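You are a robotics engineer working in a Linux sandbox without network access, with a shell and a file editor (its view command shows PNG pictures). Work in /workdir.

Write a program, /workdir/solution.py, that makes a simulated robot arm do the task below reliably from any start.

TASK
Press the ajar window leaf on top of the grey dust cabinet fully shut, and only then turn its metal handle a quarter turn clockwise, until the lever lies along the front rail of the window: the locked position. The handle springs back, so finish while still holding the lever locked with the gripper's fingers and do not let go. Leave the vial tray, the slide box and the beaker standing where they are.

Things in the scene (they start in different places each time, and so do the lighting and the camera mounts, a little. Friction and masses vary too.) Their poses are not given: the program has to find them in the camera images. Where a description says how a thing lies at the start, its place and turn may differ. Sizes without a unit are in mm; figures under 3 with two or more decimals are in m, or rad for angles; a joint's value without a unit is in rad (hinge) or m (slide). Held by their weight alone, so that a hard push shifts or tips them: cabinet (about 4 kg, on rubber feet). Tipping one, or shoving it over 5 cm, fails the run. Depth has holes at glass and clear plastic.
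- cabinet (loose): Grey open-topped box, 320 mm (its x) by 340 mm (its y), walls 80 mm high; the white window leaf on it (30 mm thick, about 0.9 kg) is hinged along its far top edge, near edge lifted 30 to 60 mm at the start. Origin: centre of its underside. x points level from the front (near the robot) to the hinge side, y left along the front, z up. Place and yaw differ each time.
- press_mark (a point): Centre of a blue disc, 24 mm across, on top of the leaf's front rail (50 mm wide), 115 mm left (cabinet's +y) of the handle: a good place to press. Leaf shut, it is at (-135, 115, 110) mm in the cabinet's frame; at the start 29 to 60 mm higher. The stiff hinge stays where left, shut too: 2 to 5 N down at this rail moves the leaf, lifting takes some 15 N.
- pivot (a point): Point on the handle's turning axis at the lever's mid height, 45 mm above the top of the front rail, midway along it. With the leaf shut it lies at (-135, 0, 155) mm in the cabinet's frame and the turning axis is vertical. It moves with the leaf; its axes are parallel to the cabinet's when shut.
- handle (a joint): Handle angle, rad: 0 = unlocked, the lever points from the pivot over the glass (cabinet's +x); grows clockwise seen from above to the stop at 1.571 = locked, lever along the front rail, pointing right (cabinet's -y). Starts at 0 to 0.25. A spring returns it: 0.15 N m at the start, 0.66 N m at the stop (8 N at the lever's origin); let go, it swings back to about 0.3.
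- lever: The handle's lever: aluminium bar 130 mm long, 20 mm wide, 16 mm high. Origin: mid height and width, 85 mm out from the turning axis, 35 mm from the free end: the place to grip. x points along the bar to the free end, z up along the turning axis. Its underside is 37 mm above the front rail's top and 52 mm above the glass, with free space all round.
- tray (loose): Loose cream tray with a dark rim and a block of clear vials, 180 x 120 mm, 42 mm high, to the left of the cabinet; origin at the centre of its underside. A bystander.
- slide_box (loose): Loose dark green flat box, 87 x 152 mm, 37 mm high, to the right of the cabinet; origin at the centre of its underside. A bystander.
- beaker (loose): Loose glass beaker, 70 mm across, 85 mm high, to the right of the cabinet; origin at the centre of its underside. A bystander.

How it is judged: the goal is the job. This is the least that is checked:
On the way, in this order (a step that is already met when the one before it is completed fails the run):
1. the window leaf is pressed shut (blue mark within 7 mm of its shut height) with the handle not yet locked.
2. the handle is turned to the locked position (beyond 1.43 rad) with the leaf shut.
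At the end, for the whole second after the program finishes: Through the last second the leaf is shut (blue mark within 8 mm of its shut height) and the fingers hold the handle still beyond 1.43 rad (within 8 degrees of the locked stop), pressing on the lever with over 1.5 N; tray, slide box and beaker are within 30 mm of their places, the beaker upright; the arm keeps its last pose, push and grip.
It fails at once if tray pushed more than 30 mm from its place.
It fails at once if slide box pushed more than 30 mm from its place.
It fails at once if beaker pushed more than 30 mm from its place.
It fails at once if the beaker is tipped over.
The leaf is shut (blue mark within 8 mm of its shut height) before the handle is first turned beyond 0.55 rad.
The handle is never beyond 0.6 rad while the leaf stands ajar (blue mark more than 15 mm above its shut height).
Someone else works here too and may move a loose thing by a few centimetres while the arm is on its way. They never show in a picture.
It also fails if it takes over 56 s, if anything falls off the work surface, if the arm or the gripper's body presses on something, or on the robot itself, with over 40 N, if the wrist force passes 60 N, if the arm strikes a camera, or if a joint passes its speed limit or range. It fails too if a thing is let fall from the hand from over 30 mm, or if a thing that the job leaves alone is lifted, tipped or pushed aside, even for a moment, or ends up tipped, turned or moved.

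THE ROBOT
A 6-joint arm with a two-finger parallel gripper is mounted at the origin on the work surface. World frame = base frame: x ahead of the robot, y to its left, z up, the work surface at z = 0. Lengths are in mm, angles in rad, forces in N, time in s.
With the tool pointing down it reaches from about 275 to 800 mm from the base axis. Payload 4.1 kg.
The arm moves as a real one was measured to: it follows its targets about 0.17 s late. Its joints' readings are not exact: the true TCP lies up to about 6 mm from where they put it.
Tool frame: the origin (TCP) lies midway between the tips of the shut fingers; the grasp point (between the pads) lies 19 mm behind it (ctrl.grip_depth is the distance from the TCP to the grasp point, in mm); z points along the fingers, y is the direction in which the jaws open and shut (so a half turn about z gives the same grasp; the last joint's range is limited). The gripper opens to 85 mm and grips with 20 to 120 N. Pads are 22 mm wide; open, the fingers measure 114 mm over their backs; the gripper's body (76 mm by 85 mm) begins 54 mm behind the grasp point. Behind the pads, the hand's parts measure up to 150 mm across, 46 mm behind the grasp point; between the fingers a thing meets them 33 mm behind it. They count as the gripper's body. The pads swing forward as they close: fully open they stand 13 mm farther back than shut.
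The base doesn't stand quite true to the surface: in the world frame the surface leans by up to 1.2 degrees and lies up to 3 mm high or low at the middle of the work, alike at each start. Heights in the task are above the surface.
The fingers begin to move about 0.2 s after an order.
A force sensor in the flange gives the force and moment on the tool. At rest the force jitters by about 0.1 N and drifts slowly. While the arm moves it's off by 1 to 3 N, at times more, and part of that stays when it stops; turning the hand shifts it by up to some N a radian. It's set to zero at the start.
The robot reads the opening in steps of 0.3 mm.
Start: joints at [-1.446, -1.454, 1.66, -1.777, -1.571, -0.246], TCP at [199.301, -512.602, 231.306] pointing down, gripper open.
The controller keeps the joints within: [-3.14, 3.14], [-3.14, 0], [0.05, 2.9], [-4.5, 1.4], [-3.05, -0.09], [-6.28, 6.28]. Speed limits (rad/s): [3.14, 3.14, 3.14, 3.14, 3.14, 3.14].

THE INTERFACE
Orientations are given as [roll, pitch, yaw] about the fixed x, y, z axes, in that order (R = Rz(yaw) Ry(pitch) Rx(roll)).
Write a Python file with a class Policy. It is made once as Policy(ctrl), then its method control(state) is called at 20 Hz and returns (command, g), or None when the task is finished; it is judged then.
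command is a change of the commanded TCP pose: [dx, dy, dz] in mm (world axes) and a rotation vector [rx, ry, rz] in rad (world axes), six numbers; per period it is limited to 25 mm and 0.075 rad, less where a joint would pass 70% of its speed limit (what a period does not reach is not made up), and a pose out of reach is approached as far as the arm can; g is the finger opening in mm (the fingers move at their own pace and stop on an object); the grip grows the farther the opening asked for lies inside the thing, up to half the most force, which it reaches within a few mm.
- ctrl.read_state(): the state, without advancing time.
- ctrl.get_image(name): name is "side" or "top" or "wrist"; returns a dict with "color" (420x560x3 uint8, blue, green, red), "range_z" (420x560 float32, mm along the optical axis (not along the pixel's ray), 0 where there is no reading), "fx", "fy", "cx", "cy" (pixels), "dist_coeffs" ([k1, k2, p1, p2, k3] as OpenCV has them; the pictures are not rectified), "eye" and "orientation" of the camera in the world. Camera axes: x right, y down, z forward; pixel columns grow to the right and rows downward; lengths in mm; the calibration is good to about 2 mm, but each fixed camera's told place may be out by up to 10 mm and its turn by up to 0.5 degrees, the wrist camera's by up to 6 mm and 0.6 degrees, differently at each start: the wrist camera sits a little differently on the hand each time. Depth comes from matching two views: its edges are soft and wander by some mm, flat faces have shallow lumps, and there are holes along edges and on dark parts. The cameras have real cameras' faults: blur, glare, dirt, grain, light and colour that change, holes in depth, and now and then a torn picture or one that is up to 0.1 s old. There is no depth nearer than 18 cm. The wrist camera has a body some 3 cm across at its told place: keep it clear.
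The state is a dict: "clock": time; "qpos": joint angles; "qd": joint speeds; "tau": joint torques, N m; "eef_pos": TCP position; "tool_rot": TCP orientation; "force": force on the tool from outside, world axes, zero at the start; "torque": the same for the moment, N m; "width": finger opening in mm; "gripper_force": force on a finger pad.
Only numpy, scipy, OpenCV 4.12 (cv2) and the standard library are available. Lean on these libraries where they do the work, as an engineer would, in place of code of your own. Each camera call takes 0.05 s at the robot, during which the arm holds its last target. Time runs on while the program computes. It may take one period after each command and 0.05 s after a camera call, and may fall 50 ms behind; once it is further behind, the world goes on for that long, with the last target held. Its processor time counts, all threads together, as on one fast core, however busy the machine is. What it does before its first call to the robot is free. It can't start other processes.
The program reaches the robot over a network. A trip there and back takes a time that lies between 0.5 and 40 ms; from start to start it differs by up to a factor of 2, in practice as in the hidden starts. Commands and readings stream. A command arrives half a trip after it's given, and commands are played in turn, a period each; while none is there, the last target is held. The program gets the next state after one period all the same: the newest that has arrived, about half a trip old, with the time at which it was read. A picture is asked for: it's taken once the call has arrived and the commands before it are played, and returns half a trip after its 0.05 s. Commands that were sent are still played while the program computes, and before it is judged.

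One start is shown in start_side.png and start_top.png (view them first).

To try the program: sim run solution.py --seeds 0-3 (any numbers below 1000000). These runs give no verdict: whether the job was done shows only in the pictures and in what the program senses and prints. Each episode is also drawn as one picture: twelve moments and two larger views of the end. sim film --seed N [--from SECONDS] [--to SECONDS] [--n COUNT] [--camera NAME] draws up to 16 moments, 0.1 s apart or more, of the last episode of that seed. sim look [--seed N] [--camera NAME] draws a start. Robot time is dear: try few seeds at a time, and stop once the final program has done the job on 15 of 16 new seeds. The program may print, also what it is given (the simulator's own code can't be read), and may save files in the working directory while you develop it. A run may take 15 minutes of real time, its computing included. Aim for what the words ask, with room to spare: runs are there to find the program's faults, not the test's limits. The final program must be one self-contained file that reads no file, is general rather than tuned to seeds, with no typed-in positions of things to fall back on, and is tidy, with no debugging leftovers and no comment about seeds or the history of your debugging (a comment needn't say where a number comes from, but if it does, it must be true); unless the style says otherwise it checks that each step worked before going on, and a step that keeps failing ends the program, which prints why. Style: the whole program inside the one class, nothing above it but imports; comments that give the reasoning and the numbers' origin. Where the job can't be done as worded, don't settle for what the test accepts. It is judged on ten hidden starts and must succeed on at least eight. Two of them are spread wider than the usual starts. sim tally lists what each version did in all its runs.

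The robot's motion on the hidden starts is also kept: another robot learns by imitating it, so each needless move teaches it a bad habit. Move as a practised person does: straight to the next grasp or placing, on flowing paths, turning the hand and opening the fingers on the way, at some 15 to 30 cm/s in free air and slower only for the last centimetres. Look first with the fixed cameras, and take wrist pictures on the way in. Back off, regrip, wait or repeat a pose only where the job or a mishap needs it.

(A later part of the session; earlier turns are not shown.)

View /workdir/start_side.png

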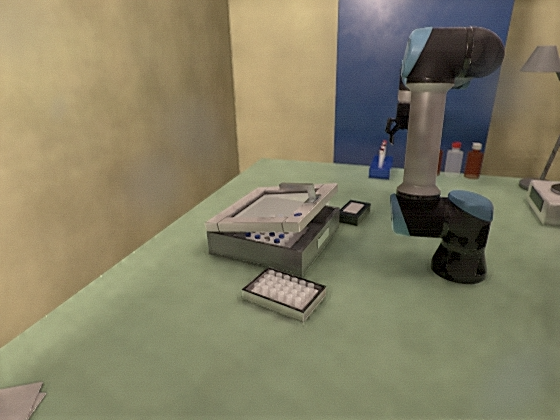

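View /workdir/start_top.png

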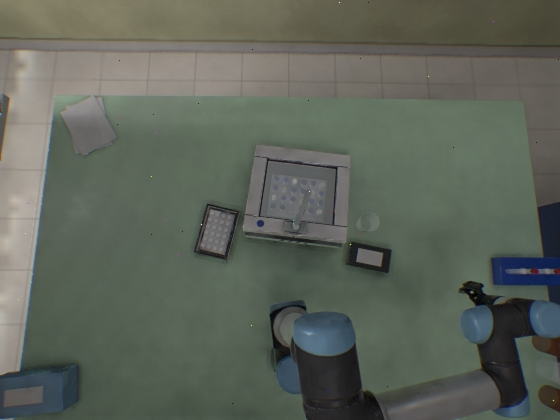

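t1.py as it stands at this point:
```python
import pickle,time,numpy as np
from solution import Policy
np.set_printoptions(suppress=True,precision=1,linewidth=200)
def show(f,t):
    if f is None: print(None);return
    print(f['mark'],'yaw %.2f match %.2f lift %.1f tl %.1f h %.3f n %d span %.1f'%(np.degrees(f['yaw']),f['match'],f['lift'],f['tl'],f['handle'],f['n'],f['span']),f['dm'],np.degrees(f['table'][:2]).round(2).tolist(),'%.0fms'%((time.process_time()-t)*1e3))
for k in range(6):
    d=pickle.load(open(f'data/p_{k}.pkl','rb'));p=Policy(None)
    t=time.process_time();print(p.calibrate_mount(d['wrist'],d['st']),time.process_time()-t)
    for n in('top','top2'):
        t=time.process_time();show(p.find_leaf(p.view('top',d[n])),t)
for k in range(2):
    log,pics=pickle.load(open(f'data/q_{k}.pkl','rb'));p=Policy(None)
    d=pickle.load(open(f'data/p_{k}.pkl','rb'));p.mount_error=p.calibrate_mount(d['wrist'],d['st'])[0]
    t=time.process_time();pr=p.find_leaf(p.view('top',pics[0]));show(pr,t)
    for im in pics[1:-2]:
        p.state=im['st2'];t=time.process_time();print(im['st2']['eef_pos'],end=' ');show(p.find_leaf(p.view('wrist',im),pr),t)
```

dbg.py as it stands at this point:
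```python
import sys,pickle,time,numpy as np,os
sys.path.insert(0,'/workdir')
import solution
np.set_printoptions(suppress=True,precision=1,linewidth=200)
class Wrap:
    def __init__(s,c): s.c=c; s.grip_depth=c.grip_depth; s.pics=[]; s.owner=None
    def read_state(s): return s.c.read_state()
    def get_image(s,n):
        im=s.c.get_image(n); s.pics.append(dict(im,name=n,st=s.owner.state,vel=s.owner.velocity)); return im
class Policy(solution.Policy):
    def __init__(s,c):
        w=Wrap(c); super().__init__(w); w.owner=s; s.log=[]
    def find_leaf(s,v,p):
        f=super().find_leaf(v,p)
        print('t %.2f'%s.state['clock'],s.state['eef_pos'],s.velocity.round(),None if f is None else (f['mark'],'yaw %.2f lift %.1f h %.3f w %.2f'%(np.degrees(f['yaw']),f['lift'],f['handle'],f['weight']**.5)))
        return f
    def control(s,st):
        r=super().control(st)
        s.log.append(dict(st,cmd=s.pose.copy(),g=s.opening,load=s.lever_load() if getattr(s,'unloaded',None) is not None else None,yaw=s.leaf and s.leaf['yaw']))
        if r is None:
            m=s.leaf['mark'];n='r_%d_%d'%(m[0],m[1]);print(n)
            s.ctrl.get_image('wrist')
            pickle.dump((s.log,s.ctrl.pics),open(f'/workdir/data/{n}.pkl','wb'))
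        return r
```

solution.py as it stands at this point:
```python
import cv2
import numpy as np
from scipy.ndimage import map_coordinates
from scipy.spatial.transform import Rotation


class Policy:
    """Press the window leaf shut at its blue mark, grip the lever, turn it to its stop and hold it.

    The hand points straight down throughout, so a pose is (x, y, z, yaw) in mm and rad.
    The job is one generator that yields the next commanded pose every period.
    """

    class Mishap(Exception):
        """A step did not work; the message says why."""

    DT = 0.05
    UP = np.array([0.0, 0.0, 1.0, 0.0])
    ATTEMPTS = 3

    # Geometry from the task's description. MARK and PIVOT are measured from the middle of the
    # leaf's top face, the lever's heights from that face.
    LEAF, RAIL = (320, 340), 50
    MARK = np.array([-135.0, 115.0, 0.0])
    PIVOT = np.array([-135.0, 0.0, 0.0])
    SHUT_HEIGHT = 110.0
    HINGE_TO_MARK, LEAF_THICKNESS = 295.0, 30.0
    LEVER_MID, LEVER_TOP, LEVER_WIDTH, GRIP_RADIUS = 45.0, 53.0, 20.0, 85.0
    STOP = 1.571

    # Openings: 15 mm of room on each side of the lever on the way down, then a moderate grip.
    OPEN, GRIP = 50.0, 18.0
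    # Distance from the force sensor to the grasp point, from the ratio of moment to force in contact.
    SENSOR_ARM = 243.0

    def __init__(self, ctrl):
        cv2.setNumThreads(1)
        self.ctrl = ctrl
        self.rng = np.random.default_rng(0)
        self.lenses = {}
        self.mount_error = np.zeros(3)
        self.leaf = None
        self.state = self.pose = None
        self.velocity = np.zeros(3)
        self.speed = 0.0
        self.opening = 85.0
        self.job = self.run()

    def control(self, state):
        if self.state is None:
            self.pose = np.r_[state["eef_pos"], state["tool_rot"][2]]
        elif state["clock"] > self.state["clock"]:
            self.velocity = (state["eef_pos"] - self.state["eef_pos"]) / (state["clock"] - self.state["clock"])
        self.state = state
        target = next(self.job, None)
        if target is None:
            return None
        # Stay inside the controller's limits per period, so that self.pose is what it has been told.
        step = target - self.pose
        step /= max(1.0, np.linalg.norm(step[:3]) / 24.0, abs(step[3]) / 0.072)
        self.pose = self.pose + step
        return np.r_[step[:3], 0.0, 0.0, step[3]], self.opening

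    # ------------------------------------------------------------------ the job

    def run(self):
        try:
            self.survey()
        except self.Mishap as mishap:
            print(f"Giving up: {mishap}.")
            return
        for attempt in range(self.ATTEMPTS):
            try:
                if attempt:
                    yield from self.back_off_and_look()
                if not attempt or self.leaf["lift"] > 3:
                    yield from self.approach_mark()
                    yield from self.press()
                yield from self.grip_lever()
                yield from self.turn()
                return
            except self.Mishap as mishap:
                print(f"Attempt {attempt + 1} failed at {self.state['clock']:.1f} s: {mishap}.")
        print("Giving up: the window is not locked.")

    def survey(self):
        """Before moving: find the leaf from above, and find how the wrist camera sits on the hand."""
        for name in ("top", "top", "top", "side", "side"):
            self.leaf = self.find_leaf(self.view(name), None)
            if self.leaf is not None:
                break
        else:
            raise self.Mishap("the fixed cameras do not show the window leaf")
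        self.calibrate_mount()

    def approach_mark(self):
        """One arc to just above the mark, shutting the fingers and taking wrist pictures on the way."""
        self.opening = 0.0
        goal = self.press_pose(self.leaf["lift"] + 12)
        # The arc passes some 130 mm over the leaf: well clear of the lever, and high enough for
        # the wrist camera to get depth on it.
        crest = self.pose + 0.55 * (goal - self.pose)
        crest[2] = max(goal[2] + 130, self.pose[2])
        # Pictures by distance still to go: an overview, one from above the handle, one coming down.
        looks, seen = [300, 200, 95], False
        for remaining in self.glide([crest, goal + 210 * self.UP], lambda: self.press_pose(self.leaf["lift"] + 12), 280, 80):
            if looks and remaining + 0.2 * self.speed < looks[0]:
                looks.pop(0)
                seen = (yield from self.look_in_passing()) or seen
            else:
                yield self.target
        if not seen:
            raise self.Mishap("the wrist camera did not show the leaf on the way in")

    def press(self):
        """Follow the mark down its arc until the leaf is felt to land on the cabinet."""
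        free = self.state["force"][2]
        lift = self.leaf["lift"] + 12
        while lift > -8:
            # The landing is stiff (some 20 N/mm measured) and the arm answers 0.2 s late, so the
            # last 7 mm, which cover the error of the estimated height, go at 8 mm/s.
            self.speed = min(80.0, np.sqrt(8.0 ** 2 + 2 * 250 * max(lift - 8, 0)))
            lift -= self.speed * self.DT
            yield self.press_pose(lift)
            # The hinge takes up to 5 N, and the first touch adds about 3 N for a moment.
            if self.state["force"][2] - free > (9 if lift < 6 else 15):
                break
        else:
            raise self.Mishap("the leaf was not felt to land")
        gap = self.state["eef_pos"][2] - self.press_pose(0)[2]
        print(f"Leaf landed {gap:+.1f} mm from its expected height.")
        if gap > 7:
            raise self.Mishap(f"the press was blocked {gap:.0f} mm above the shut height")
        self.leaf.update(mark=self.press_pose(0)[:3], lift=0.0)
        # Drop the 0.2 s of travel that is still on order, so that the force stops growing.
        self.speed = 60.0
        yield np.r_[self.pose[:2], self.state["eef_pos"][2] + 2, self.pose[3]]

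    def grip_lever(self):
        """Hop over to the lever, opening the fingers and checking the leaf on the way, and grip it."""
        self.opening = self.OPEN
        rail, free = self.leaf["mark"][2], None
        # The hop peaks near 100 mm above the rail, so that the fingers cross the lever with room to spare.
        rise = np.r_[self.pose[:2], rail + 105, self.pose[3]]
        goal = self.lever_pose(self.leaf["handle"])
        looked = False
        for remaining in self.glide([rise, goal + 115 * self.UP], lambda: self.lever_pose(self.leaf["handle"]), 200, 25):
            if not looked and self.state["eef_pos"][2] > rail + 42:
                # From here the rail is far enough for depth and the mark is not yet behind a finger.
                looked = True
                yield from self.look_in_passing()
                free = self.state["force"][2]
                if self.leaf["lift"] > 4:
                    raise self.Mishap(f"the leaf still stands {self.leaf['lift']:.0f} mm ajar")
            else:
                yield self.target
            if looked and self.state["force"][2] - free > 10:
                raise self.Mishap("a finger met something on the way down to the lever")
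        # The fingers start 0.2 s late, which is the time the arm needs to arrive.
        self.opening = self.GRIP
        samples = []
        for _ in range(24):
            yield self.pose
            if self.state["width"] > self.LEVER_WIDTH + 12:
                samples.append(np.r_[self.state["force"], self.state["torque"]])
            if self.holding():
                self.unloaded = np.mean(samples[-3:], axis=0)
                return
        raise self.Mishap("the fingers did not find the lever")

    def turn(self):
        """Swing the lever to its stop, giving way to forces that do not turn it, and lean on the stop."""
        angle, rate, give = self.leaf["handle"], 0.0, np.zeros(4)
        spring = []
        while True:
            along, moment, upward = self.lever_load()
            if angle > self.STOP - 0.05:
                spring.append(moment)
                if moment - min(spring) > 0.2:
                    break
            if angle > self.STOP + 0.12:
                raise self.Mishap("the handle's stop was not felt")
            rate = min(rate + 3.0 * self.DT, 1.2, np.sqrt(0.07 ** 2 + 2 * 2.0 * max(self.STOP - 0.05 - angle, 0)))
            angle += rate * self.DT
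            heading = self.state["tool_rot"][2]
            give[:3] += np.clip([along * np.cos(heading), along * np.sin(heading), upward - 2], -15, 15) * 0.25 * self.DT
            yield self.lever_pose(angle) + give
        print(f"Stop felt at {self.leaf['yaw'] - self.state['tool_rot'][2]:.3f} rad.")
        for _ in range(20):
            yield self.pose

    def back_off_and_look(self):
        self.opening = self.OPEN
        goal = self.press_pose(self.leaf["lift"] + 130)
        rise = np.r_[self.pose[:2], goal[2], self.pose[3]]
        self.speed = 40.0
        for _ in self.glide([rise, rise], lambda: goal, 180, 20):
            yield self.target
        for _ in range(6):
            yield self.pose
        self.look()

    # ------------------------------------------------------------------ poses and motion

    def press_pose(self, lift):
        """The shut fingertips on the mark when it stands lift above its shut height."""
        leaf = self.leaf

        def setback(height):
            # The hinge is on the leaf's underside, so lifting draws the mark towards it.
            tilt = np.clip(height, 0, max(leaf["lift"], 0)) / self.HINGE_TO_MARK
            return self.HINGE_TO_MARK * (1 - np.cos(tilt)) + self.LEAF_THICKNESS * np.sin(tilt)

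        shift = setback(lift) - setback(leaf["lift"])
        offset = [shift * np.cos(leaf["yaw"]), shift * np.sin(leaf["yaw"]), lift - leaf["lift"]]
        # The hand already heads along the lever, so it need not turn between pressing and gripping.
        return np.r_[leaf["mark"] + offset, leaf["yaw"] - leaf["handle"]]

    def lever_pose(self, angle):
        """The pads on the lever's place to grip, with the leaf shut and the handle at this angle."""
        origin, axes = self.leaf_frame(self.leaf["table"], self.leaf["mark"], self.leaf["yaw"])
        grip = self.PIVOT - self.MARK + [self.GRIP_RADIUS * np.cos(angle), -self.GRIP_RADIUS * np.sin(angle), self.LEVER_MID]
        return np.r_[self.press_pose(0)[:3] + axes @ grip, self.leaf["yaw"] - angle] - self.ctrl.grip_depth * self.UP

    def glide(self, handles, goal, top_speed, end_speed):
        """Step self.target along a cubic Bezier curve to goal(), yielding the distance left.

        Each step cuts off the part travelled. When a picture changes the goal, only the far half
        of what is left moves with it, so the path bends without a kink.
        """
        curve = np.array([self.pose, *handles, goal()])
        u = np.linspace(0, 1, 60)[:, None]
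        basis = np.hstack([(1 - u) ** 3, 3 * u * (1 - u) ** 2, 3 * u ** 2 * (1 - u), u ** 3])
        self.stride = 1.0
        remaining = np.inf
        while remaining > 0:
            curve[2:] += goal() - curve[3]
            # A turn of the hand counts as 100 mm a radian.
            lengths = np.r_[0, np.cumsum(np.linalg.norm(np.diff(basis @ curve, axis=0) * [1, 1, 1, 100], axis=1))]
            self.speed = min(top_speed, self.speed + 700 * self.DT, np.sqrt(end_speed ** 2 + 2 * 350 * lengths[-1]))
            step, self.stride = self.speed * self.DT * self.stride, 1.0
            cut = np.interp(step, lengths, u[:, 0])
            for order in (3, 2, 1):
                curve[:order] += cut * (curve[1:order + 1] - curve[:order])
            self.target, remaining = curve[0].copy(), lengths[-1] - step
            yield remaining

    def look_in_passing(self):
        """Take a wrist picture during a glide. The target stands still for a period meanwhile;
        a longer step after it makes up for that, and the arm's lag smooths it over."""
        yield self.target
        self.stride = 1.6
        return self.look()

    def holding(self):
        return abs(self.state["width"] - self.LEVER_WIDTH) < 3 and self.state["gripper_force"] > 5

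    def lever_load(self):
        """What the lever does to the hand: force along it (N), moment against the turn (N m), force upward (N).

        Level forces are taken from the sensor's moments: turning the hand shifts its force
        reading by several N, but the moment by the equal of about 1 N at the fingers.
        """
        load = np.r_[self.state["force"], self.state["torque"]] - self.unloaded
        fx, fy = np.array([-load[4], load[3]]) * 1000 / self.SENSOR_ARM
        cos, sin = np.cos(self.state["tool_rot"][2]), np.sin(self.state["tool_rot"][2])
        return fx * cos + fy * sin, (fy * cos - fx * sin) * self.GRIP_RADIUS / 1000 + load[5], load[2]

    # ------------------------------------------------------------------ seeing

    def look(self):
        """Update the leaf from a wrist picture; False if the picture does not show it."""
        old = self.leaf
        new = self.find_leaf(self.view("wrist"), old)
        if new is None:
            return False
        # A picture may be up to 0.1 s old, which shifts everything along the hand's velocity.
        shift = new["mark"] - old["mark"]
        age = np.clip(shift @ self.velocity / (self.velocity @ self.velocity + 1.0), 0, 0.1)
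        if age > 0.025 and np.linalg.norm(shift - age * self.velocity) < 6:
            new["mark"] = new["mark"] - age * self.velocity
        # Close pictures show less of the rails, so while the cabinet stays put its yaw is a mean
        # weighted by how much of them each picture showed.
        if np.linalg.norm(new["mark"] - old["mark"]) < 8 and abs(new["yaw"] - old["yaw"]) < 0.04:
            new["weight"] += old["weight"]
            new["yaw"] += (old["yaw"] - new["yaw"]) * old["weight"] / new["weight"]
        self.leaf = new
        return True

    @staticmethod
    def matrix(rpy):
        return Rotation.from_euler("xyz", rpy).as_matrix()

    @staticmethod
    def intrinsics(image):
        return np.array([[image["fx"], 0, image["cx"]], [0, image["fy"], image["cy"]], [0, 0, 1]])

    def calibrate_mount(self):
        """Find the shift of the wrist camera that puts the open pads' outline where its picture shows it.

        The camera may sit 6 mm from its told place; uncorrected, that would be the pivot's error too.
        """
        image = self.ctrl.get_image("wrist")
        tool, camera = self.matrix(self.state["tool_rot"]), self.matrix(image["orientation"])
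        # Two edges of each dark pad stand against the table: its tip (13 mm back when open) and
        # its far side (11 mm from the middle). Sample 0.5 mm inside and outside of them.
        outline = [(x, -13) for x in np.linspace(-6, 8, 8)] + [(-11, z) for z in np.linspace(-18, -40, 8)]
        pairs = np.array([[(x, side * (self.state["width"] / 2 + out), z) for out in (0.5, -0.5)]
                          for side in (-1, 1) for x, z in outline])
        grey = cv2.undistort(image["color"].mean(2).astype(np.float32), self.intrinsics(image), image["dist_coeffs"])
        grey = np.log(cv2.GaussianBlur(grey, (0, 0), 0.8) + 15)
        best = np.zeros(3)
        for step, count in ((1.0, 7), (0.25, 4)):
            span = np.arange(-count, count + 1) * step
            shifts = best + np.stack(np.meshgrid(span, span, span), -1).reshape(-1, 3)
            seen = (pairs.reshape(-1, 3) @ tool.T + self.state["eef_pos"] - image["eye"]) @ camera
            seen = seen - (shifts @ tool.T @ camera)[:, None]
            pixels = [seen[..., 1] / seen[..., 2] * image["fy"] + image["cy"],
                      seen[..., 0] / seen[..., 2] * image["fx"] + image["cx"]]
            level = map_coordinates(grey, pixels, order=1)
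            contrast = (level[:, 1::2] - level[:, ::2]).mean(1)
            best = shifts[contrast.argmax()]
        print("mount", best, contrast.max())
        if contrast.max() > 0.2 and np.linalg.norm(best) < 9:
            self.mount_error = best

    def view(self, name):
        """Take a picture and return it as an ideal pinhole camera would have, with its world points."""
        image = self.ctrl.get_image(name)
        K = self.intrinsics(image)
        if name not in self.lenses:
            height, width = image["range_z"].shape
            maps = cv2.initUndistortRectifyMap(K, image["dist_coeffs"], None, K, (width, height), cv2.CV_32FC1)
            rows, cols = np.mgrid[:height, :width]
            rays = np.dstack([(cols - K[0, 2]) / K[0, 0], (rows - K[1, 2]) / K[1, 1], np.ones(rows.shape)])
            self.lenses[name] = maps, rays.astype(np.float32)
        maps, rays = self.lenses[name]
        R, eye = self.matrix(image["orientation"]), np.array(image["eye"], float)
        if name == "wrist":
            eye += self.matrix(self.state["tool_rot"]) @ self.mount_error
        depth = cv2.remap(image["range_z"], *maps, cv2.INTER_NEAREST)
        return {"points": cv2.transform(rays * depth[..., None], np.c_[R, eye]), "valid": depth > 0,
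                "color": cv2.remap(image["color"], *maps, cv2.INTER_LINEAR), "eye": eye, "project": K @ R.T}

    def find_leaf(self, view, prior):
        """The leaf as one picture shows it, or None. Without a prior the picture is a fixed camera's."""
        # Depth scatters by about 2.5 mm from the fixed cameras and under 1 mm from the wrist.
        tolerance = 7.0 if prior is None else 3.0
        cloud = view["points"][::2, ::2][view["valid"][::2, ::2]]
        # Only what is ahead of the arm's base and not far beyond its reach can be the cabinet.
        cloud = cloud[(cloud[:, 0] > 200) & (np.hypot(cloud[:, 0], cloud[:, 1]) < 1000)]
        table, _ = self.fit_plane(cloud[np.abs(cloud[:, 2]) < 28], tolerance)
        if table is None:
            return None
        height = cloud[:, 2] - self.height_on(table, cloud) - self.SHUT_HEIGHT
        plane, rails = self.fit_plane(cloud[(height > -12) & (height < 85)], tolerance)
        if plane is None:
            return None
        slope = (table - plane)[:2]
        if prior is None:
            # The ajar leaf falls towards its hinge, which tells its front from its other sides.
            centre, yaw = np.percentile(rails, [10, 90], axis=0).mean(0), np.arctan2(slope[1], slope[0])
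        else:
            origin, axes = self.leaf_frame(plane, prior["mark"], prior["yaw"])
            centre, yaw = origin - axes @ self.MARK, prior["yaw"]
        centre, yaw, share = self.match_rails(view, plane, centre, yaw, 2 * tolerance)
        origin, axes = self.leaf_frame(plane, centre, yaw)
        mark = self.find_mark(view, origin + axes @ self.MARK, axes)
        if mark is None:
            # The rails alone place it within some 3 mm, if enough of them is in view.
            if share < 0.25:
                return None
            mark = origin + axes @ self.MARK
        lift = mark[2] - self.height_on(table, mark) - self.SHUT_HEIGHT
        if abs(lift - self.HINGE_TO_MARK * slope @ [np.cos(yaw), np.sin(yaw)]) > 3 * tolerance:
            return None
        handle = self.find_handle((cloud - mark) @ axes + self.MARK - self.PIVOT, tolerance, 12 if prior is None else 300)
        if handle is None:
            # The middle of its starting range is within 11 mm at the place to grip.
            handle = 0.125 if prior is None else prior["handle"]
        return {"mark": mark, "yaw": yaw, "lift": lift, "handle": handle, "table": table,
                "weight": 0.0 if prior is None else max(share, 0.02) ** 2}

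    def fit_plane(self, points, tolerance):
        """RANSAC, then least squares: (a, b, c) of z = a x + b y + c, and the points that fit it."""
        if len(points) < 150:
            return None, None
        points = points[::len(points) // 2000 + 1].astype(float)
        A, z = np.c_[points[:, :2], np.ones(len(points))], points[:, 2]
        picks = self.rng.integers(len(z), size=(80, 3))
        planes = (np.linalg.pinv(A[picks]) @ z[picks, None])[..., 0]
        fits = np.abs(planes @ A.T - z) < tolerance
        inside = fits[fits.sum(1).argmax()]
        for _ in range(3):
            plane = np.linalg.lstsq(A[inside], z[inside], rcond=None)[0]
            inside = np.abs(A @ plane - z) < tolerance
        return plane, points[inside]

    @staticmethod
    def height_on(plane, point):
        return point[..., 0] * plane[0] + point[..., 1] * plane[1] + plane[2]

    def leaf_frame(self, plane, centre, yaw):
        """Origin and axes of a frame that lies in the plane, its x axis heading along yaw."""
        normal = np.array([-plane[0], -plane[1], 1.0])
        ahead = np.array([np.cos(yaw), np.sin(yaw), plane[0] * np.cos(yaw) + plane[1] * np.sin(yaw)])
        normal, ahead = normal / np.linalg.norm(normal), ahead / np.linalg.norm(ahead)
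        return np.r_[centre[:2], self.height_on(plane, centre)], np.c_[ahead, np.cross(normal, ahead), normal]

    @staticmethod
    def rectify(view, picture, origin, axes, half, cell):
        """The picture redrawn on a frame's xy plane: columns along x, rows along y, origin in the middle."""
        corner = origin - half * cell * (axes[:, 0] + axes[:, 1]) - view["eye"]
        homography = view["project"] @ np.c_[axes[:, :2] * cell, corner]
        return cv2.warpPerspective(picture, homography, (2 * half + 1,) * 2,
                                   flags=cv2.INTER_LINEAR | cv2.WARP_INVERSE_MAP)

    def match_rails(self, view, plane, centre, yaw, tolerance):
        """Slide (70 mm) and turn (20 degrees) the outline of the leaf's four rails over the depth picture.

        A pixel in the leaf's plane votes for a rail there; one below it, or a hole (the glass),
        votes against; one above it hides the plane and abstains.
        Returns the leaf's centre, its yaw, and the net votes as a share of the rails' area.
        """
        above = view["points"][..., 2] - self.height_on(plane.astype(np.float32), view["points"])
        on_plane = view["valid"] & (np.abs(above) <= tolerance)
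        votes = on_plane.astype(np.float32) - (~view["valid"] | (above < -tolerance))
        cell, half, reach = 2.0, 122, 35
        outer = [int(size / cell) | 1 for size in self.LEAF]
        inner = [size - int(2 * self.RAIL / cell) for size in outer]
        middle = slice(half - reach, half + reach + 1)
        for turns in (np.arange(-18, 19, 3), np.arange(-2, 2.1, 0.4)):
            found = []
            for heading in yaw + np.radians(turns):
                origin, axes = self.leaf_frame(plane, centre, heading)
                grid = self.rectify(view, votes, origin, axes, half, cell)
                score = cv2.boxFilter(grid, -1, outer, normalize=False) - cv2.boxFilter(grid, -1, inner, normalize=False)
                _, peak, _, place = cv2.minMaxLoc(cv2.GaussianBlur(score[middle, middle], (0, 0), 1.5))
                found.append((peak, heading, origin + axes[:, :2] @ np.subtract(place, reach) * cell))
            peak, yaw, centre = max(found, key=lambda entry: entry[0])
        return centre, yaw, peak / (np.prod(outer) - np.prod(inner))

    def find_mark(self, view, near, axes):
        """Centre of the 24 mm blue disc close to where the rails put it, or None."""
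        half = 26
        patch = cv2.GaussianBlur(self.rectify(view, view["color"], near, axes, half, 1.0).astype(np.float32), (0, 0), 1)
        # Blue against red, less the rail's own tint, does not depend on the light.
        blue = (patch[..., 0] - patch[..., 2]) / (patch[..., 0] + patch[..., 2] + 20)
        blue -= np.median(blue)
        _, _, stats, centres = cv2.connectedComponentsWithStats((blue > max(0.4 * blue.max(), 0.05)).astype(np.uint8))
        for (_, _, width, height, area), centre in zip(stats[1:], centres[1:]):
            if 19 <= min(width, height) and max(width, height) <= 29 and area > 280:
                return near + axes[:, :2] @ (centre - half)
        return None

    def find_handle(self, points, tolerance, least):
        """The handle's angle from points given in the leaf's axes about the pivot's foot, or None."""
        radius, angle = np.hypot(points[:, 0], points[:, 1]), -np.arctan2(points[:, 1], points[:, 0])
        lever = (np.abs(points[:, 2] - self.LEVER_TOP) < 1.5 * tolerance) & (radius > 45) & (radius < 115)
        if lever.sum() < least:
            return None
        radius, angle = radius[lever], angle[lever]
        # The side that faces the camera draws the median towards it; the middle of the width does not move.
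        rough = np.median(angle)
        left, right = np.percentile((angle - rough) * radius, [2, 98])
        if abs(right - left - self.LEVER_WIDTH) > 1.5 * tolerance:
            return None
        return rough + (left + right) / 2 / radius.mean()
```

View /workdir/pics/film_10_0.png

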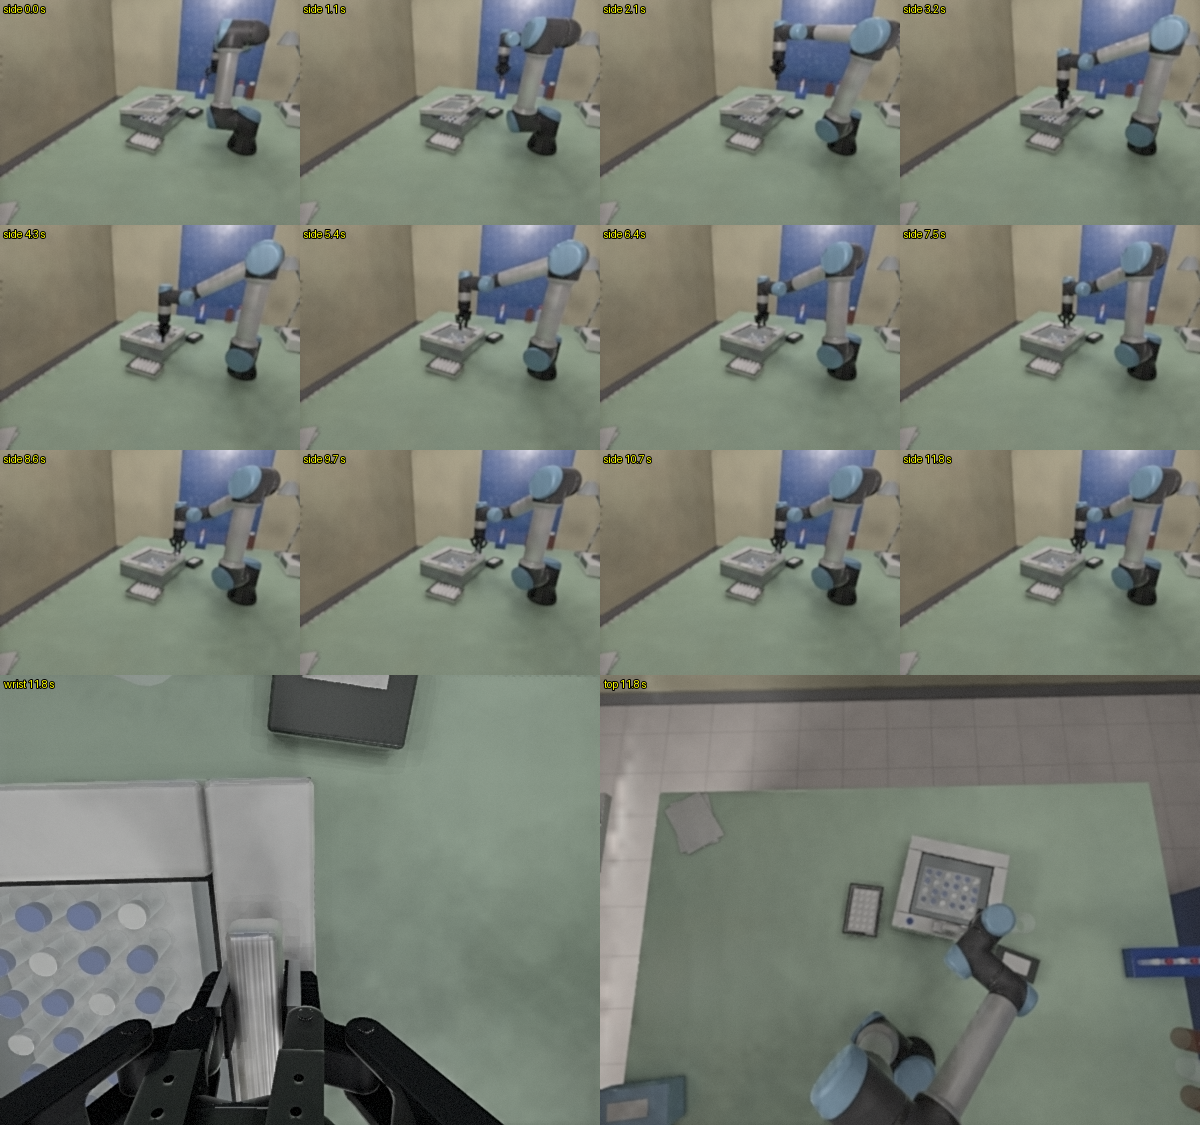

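```bash
cd /workdir; python3 - <<'E'
s=open('solution.py').read()
def rep(a,b):
    global s
    assert s.count(a)==1,a
    s=s.replace(a,b)
def between(a,b,new):
    global s
    i,j=s.index(a),s.index(b); s=s[:i]+new+s[j:]

rep('''        self.speed = 0.0
        self.opening = 85.0
''','''        self.target, self.speed, self.stride = None, 0.0, 1.0
        self.opening = 85.0
        self.unloaded = None
''')
between('    def approach_mark','    def press(self)','''    def approach_mark(self):
        """One arc to just above the mark, shutting the fingers and taking wrist pictures on the way."""
        def goal():
            return self.press_pose(self.leaf["lift"] + self.HOVER)

        self.opening = 0.0
        # The arc passes some 130 mm over the leaf: well clear of the lever, and high enough for
        # the wrist camera to get depth on it. It ends straight down.
        way = goal() - self.pose
        crest = self.pose + 0.55 * way
        crest[2] = max(goal()[2] + 130, self.pose[2])
        descent = goal() + min(210, 60 + np.hypot(*way[:2])) * self.UP
        # Pictures by the distance the hand has still to go (it trails its target by 0.2 s): an
        # overview, one from above the handle, and one as late as the leaf still gives depth.
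        # They also catch a cabinet that someone has moved meanwhile.
        looks = [distance for distance in (300, 200) if distance < np.linalg.norm(way[:3])] + [95]
        seen = []
        for remaining in self.glide([crest, descent], goal, 280, self.PRESS_SPEED):
            yield self.target
            if looks and remaining + 0.2 * self.speed < looks[0]:
                looks.pop(0)
                seen.append(self.look_in_passing())
        if not any(seen[-2:]):
            raise self.Mishap("the wrist camera did not show the leaf on the way in")

''')
between('    def press(self)','    # ------------------------------------------------------------------ poses and motion','''    def press(self):
        """Follow the mark down its arc until the leaf is felt to land on the cabinet."""
        free = self.state["force"][2]
        lift = self.leaf["lift"] + self.HOVER
        # The hinge takes up to 5 N, and the first touch adds about 3 N for a moment.
        while self.state["force"][2] - free < (9 if lift < 8 else 15):
            if lift < -8:
                raise self.Mishap("the leaf was not felt to land")
            # The landing is stiff (some 20 N/mm, measured) and the arm answers 0.2 s late, so the
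            # last 8 mm, which cover the error of the estimated height, go at 8 mm/s.
            lift -= self.DT * min(self.PRESS_SPEED, np.sqrt(8.0 ** 2 + 2 * 250 * max(lift - 8, 0)))
            yield self.press_pose(lift)
        gap = self.state["eef_pos"][2] - self.press_pose(0)[2]
        if gap > 7:
            raise self.Mishap(f"the press was blocked {gap:.0f} mm above the shut height")
        print(f"Leaf shut: it landed {gap:+.1f} mm from its expected height.")
        self.leaf.update(mark=self.press_pose(0)[:3], lift=0.0)
        yield self.ease_up()

    def grip_lever(self):
        """Hop over to the lever, opening the fingers and checking the leaf on the way, and grip it."""
        def goal():
            return self.lever_pose(self.leaf["handle"])

        self.opening = self.OPEN
        rail, free = self.leaf["mark"][2], None
        # The hop peaks some 95 mm above the rail, 40 mm over the lever's top.
        rise = np.r_[self.pose[:2], rail + 105, self.pose[3]]
        for _ in self.glide([rise, goal() + 115 * self.UP], goal, 200, 25):
            yield self.target
            if free is None and self.state["eef_pos"][2] > rail + 42:
                # Here the rail is far enough away for depth, and the mark not yet behind a finger.
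                free = self.state["force"][2]
                self.look_in_passing()
                if self.leaf["lift"] > self.AJAR:
                    raise self.Mishap(f"the leaf still stands {self.leaf['lift']:.0f} mm ajar")
            elif free is not None and self.state["force"][2] - free > 10:
                raise self.Mishap("a finger met something on the way down to the lever")
        # The fingers start 0.2 s late, which is the time the arm needs to arrive.
        self.opening = self.GRIP
        readings = [self.wrench()]
        for _ in range(24):
            yield self.pose
            if self.holding():
                self.unloaded = np.mean(readings[-3:], axis=0)
                return
            if self.state["width"] > self.LEVER_WIDTH + 12:
                readings.append(self.wrench())
        raise self.Mishap("the fingers did not find the lever")

    def turn(self):
        """Swing the lever round the pivot until its stop is felt, and stay leaning lightly on it."""
        start = angle = self.leaf["handle"]
        # The last 0.04 rad cover the error of the estimated angle; the stop is as stiff as the
        # leaf's landing, so they go at 0.07 rad/s (6 mm/s at the fingers).
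        slow = self.STOP - 0.04
        rate, give, spring = 0.0, np.zeros(4), np.inf
        while angle < self.STOP + 0.15 and self.holding():
            along, moment, upward = self.lever_load()
            # Spring and friction take about 0.9 N m at the end: a step above that is the stop,
            # and twice as much anywhere means that something is in the way.
            if angle > slow:
                spring = min(spring, moment)
            if moment > min(spring + 0.3, 1.9):
                break
            rate = min(rate + 3.0 * self.DT, 1.2, np.sqrt(0.07 ** 2 + 2 * 2.0 * max(slow - angle, 0)))
            angle += rate * self.DT
            # Give way along the lever and in height, so that an error in the pivot's place does
            # not drag the cabinet, and keep 2 N down on the leaf. With the arm's lag and stiffness,
            # 0.25 mm/s per N is about the most that stays calm.
            heading = self.state["tool_rot"][2]
            give[:3] += 0.25 * self.DT * np.clip([along * np.cos(heading), along * np.sin(heading), upward - 2], -15, 15)
            yield self.lever_pose(angle) + give
        # Drop the travel that is still on order, keep the push that was felt, and let the arm settle.
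        angle = self.leaf["yaw"] - self.state["tool_rot"][2]
        for _ in range(6):
            yield self.lever_pose(angle) + give
        moment = self.lever_load()[1]
        if self.holding() and angle > self.STOP - 0.08 and moment > 0.5:
            print(f"Locked: holding the handle at {angle:.2f} rad with {moment:.1f} N m.")
            return
        # Lead the lever back, so that it does not snap back when the fingers open.
        for back in np.arange(angle, start, -0.04):
            yield self.lever_pose(back) + give * (back - start) / (angle - start)
        raise self.Mishap(f"the handle did not lock ({angle:.2f} rad, {moment:.1f} N m)")

    def back_off_and_look(self):
        """After a mishap: let go, rise straight up and over to the mark, and look again at rest."""
        yield self.ease_up()
        if self.opening == self.GRIP:
            self.opening = self.OPEN
            for _ in range(8):
                yield self.pose
        goal = self.press_pose(self.leaf["lift"] + 140)
        rise = np.r_[self.pose[:2], goal[2], self.pose[3]]
        for _ in self.glide([rise, rise], lambda: goal, 180, 20):
            yield self.target
        for _ in range(6):
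            yield self.pose
        if not any(self.look() for _ in range(3)):
            raise self.Mishap("the wrist camera does not show the leaf")

''')
rep('''                if not attempt or self.leaf["lift"] > 3:''','''                if not attempt or self.leaf["lift"] > self.AJAR:''')
rep('''    # Openings: 15 mm of room on each side of the lever on the way down, then a moderate grip.
''','''    # The wrist camera reads the mark's height within about 1 mm, so more than this is not shut.
    AJAR = 3.5
    # The press begins this far above the mark, at this speed (mm/s).
    HOVER, PRESS_SPEED = 12.0, 80.0
    # Openings: 15 mm of room on each side of the lever on the way down, then a firm grip (55 N measured).
''')
rep('''        self.stride = 1.0
        remaining = np.inf
''','''        remaining = np.inf
''')
between('    def look_in_passing','    def holding','''    def ease_up(self):
        """A pose just above where the hand is: it drops the downward travel that is still on order."""
        self.speed = 60.0
        return np.r_[self.pose[:2], self.state["eef_pos"][2] + 2, self.pose[3]]

    # ------------------------------------------------------------------ feeling

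    def wrench(self):
        return np.r_[self.state["force"], self.state["torque"]]

''')
rep('''        load = np.r_[self.state["force"], self.state["torque"]] - self.unloaded''','''        load = self.wrench() - self.unloaded''')
rep('''    def look(self):
''','''    def look_in_passing(self):
        """Look during a glide. The target stands still meanwhile; a longer next step evens out the speed."""
        self.stride = 1.6
        return self.look()

    def look(self):
''')
rep('''        # Close pictures show less''','''        # The rails alone may be 8 mm out when the fingers hide their front edge: they overrule
        # a mark seen from the wrist only when the cabinet has clearly been moved.
        if not new["marked"] and old["marked"] and np.linalg.norm(new["mark"] - old["mark"]) < 12:
            return True
        # Close pictures show less''')
rep('''        mark = self.find_mark(view, origin + axes @ self.MARK, axes)
        if mark is None:
            # The rails alone place it within some 3 mm, if enough of them is in view.
            if share < 0.25:
                return None
            mark = origin + axes @ self.MARK
''','''        mark = self.find_mark(view, origin + axes @ self.MARK, axes, tolerance)
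        marked = mark is not None
        if not marked:
            # Without the mark, trust the rails only if a good part of them is in view.
            if share < 0.2:
                return None
            mark = origin + axes @ self.MARK
''')
rep('''        return {"mark": mark, "yaw": yaw, "lift": lift, "handle": handle, "table": table,
                "weight"''','''        # Aiming a little clockwise of the handle's first stop, the closing fingers cannot jam it there.
        return {"mark": mark, "yaw": yaw, "lift": lift, "handle": max(handle, 0.03), "table": table,
                "marked": marked and prior is not None, "weight"''')
rep('def find_mark(self, view, near, axes):','def find_mark(self, view, near, axes, tolerance):')
rep('''            if 19 <= min(width, height) and max(width, height) <= 29 and area > 280:''','''            if max(abs(width - 24), abs(height - 24)) <= tolerance and area > 0.7 * width * height:''')
rep('''        print("mount", best, contrast.max())
''','')
open('solution.py','w').write(s)
E
sed -i 's/^        r=super().control(st)/        first=s.state is None\n        r=super().control(st)\n        if first: print("mount",s.mount_error)/' dbg.py
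cat > t1.py <<'E'
import pickle,time,numpy as np
from solution import Policy
np.set_printoptions(suppress=True,precision=1,linewidth=200)
class C:
    def get_image(s,n): return s.d[n]
for k in range(6):
    c=C();c.d=pickle.load(open(f'data/p_{k}.pkl','rb'));p=Policy(c)
    for n in('top','side'):
        f=p.find_leaf(p.view(n),None);print(n,f and (f['mark'],round(np.degrees(f['yaw']),1),round(f['lift'],1),round(f['handle'],2)))
E
python3 t1.py; sim run dbg.py --seeds 10-15
```

```text
top (array([465.9,  -2.3, 167.4]), np.float64(-13.7), np.float64(55.1), np.float64(0.13))
side (array([450.5,  25. , 156.1]), np.float64(-13.9), np.float64(56.2), 0.12)
top (array([445.3, 135.9, 151.2]), np.float64(2.5), np.float64(35.5), np.float64(0.18))
side (array([434.8, 169.7, 156.4]), np.float64(1.6), np.float64(38.9), np.float64(0.4))
top (array([511.7,  95.7, 172.1]), np.float64(-12.3), np.float64(56.9), np.float64(0.18))
side (array([503.4, 129.7, 166.2]), np.float64(-11.8), np.float64(58.6), 0.12)
top (array([559.3, 154.3, 133.8]), np.float64(12.8), np.float64(32.3), np.float64(0.11))
side (array([550.4, 161.3, 141. ]), np.float64(12.2), np.float64(34.2), 0.12)
top (array([501.4, 142.8, 157.9]), np.float64(-12.5), np.float64(57.6), np.float64(0.25))
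side (array([497.6, 158.7, 159. ]), np.float64(-11.2), np.float64(59.1), np.float64(0.49))
top (array([578.6, 147.7, 147.7]), np.float64(-7.0), np.float64(40.3), np.float64(0.13))
side (array([562.3, 166. , 149.5]), np.float64(-4.8), np.float64(42.2), np.float64(0.44))
seed 10: ran (11.31 s)
  peaks (forces smoothed over 0.04 s; joint_speed as a share of its limit): {'wrist_N': 15.25, 'joint_speed': 0.34}
  printed:
    t 0.00 [ 199.3 -512.6  231.3] [0. 0. 0.] (array([518.8, 152.2, 143.1]), 'yaw -10.52 lift 33.7 h 0.201 w 0.00')
    mount [ 3.5  2.8 -2. ]
    t 2.36 [428.7 -37.4 291.8] [120. 250.   0.] (array([519.1, 152.4, 147.7]), 'yaw -9.72 lift 33.5 h 0.217 w 0.23')
    t 2.77 [474.1  57.  280.8] [118. 244. -60.] (array([519.3, 152.4, 147.5]), 'yaw -9.72 lift 33.5 h 0.202 w 0.34')
    t 3.12 [507.6 126.8 237.9] [  77.  162. -186.] (array([519.2, 152. , 147.2]), 'yaw -9.72 lift 33.6 h 0.202 w 0.25')
    Leaf shut: it landed +1.1 mm from its expected height.
    t 5.58 [519.3 141.  161. ] [ 34. -79. 169.] (array([514. , 152.2, 113.8]), 'yaw -11.12 lift 0.3 h 0.202 w 0.08')
    Locked: holding the handle at 1.59 rad with 1.0 N m.
    r_514_152
seed 11: ran (11.26 s)
  peaks (forces smoothed over 0.04 s; joint_speed as a share of its limit): {'wrist_N': 16.74, 'joint_speed': 0.34}
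  printed:
    t 0.00 [ 199.3 -512.6  231.3] [0. 0. 0.] (array([515.7, 107.4, 160.9]), 'yaw -13.57 lift 48.4 h 0.131 w 0.00')
    mount [ 4.  -2.8 -1.5]
    t 2.26 [425.9 -70.4 307.4] [126. 247.   6.] (array([525. , 106.1, 160.8]), 'yaw -13.17 lift 48.3 h 0.160 w 0.25')
    t 2.62 [468.1  10.2 299.5] [130. 237. -54.] (array([525.2, 106. , 161.9]), 'yaw -13.57 lift 48.3 h 0.139 w 0.34')
    t 3.02 [512.4  85.5 248.6] [  87.  139. -194.] (array([525.5, 106.4, 162.7]), 'yaw -13.43 lift 48.4 h 0.139 w 0.22')
    Leaf shut: it landed +0.7 mm from its expected height.
    t 5.74 [521.6  96.8 161.4] [ 30. -78. 170.] (array([517.1, 108.2, 114.4]), 'yaw -15.03 lift 0.1 h 0.139 w 0.07')
    Locked: holding the handle at 1.58 rad with 1.2 N m.
    r_517_108
seed 12: ran (12.07 s)
  peaks (forces smoothed over 0.04 s; joint_speed as a share of its limit): {'wrist_N': 14.17, 'joint_speed': 0.36}
  printed:
    t 0.00 [ 199.3 -512.6  231.3] [0. 0. 0.] (array([571.8, 356.9, 149. ]), 'yaw -9.40 lift 42.7 h 0.288 w 0.00')
    mount [-2.5 -0.5  4.2]
    t 3.07 [485.7 153.6 296.3] [110. 257. -11.] (array([570.3, 350.2, 156.7]), 'yaw -9.80 lift 42.6 h 0.250 w 0.22')
    t 3.42 [521.7 237.7 285.9] [109. 251. -51.] (array([570. , 350.2, 156.6]), 'yaw -8.60 lift 42.6 h 0.265 w 0.31')
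    t 3.83 [558.7 323.  242.8] [  74.  173. -174.] (array([569.6, 350. , 156.2]), 'yaw -9.41 lift 42.8 h 0.265 w 0.21')
    Leaf shut: it landed +0.6 mm from its expected height.
    t 6.49 [567.3 339.2 160.2] [ 33. -80. 169.] (array([562.2, 350.6, 113.4]), 'yaw -11.31 lift 0.2 h 0.265 w 0.03')
    Locked: holding the handle at 1.58 rad with 1.3 N m.
    r_562_350
seed 13: ran (11.42 s)
  peaks (forces smoothed over 0.04 s; joint_speed as a share of its limit): {'wrist_N': 16.66, 'joint_speed': 0.35}
  printed:
    t 0.00 [ 199.3 -512.6  231.3] [0. 0. 0.] (array([520. , 289.9, 158.3]), 'yaw -7.04 lift 42.6 h 0.050 w 0.00')
    mount [-0.5 -4.   3. ]
    t 2.82 [441.9  91.9 305.1] [103. 258.  -6.] (array([512.2, 282.7, 154.2]), 'yaw -7.04 lift 44.7 h 0.067 w 0.24')
    t 3.17 [475.3 176.6 294.4] [ 97. 252. -60.] (array([512.3, 282. , 155.2]), 'yaw -7.44 lift 44.8 h 0.037 w 0.32')
    t 3.58 [505.1 258.7 242.9] [  52.  155. -196.] (array([512. , 281.8, 156. ]), 'yaw -6.89 lift 44.9 h 0.037 w 0.21')
    Leaf shut: it landed +2.9 mm from its expected height.
    t 6.00 [510.5 272.  160.4] [ 41. -72. 170.] (array([504.1, 282.6, 112.1]), 'yaw -7.61 lift 0.7 h 0.037 w 0.05')
    Locked: holding the handle at 1.57 rad with 0.9 N m.
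    r_504_282
seed 14: ran (11.37 s)
  peaks (forces smoothed over 0.04 s; joint_speed as a share of its limit): {'wrist_N': 12.35, 'joint_speed': 0.33}
  printed:
    t 0.00 [ 199.3 -512.6  231.3] [0. 0. 0.] (array([522.3, 161.6, 147.9]), 'yaw 10.57 lift 35.6 h 0.185 w 0.00')
    mount [ 2.2 -2.5  1.8]
    t 2.42 [432.3 -28.2 296.1] [119. 249.   1.] (array([526.1, 152.3, 149.8]), 'yaw 10.97 lift 35.7 h 0.185 w 0.17')
    t 2.77 [472.1  53.2 287.9] [122. 241. -51.] (array([526.1, 152.2, 149.8]), 'yaw 10.57 lift 35.8 h 0.185 w 0.25')
    t 3.18 [513.9 130.7 239.1] [  83.  145. -193.] (array([525.8, 151.9, 149.4]), 'yaw 10.30 lift 35.7 h 0.185 w 0.21')
    Leaf shut: it landed +1.2 mm from its expected height.
    t 5.65 [529.2 141.6 161.1] [ 60. -62. 169.] (array([520.1, 150.3, 113.8]), 'yaw 8.37 lift 0.3 h 0.185 w 0.05')
    Locked: holding the handle at 1.59 rad with 1.1 N m.
    r_520_150
seed 15: ran (11.82 s)
  peaks (forces smoothed over 0.04 s; joint_speed as a share of its limit): {'wrist_N': 16.65, 'joint_speed': 0.36}
  printed:
    t 0.00 [ 199.3 -512.6  231.3] [0. 0. 0.] (array([533. , 323.3, 146.2]), 'yaw -13.07 lift 39.6 h 0.127 w 0.00')
    mount [-1.8  4.2  4.5]
    t 2.91 [453.2 120.8 294. ] [103. 259. -10.] (array([531.2, 318.3, 153.6]), 'yaw -13.47 lift 40.7 h 0.078 w 0.22')
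    t 3.27 [487.  205.7 283.8] [102. 253. -51.] (array([530.9, 317.8, 153.4]), 'yaw -12.67 lift 41.0 h 0.080 w 0.34')
    t 3.68 [521.  291.2 239.8] [  66.  171. -177.] (array([530.9, 317.2, 153. ]), 'yaw -13.30 lift 40.9 h 0.080 w 0.20')
    Leaf shut: it landed +1.7 mm from its expected height.
    t 6.20 [529.  307.2 160.2] [ 33. -77. 170.] (array([524.4, 318.2, 112.7]), 'yaw -14.58 lift 0.4 h 0.080 w 0.05')
    Locked: holding the handle at 1.58 rad with 1.4 N m.
    r_524_318
seed 10 drawn, picture: /workdir/pics/film_16_10.png
seed 11 drawn, picture: /workdir/pics/film_16_11.png
seed 12 drawn, picture: /workdir/pics/film_16_12.png
seed 13 drawn, picture: /workdir/pics/film_16_13.png
seed 14 drawn, picture: /workdir/pics/film_16_14.png
seed 15 drawn, picture: /workdir/pics/film_16_15.png
6 run
```

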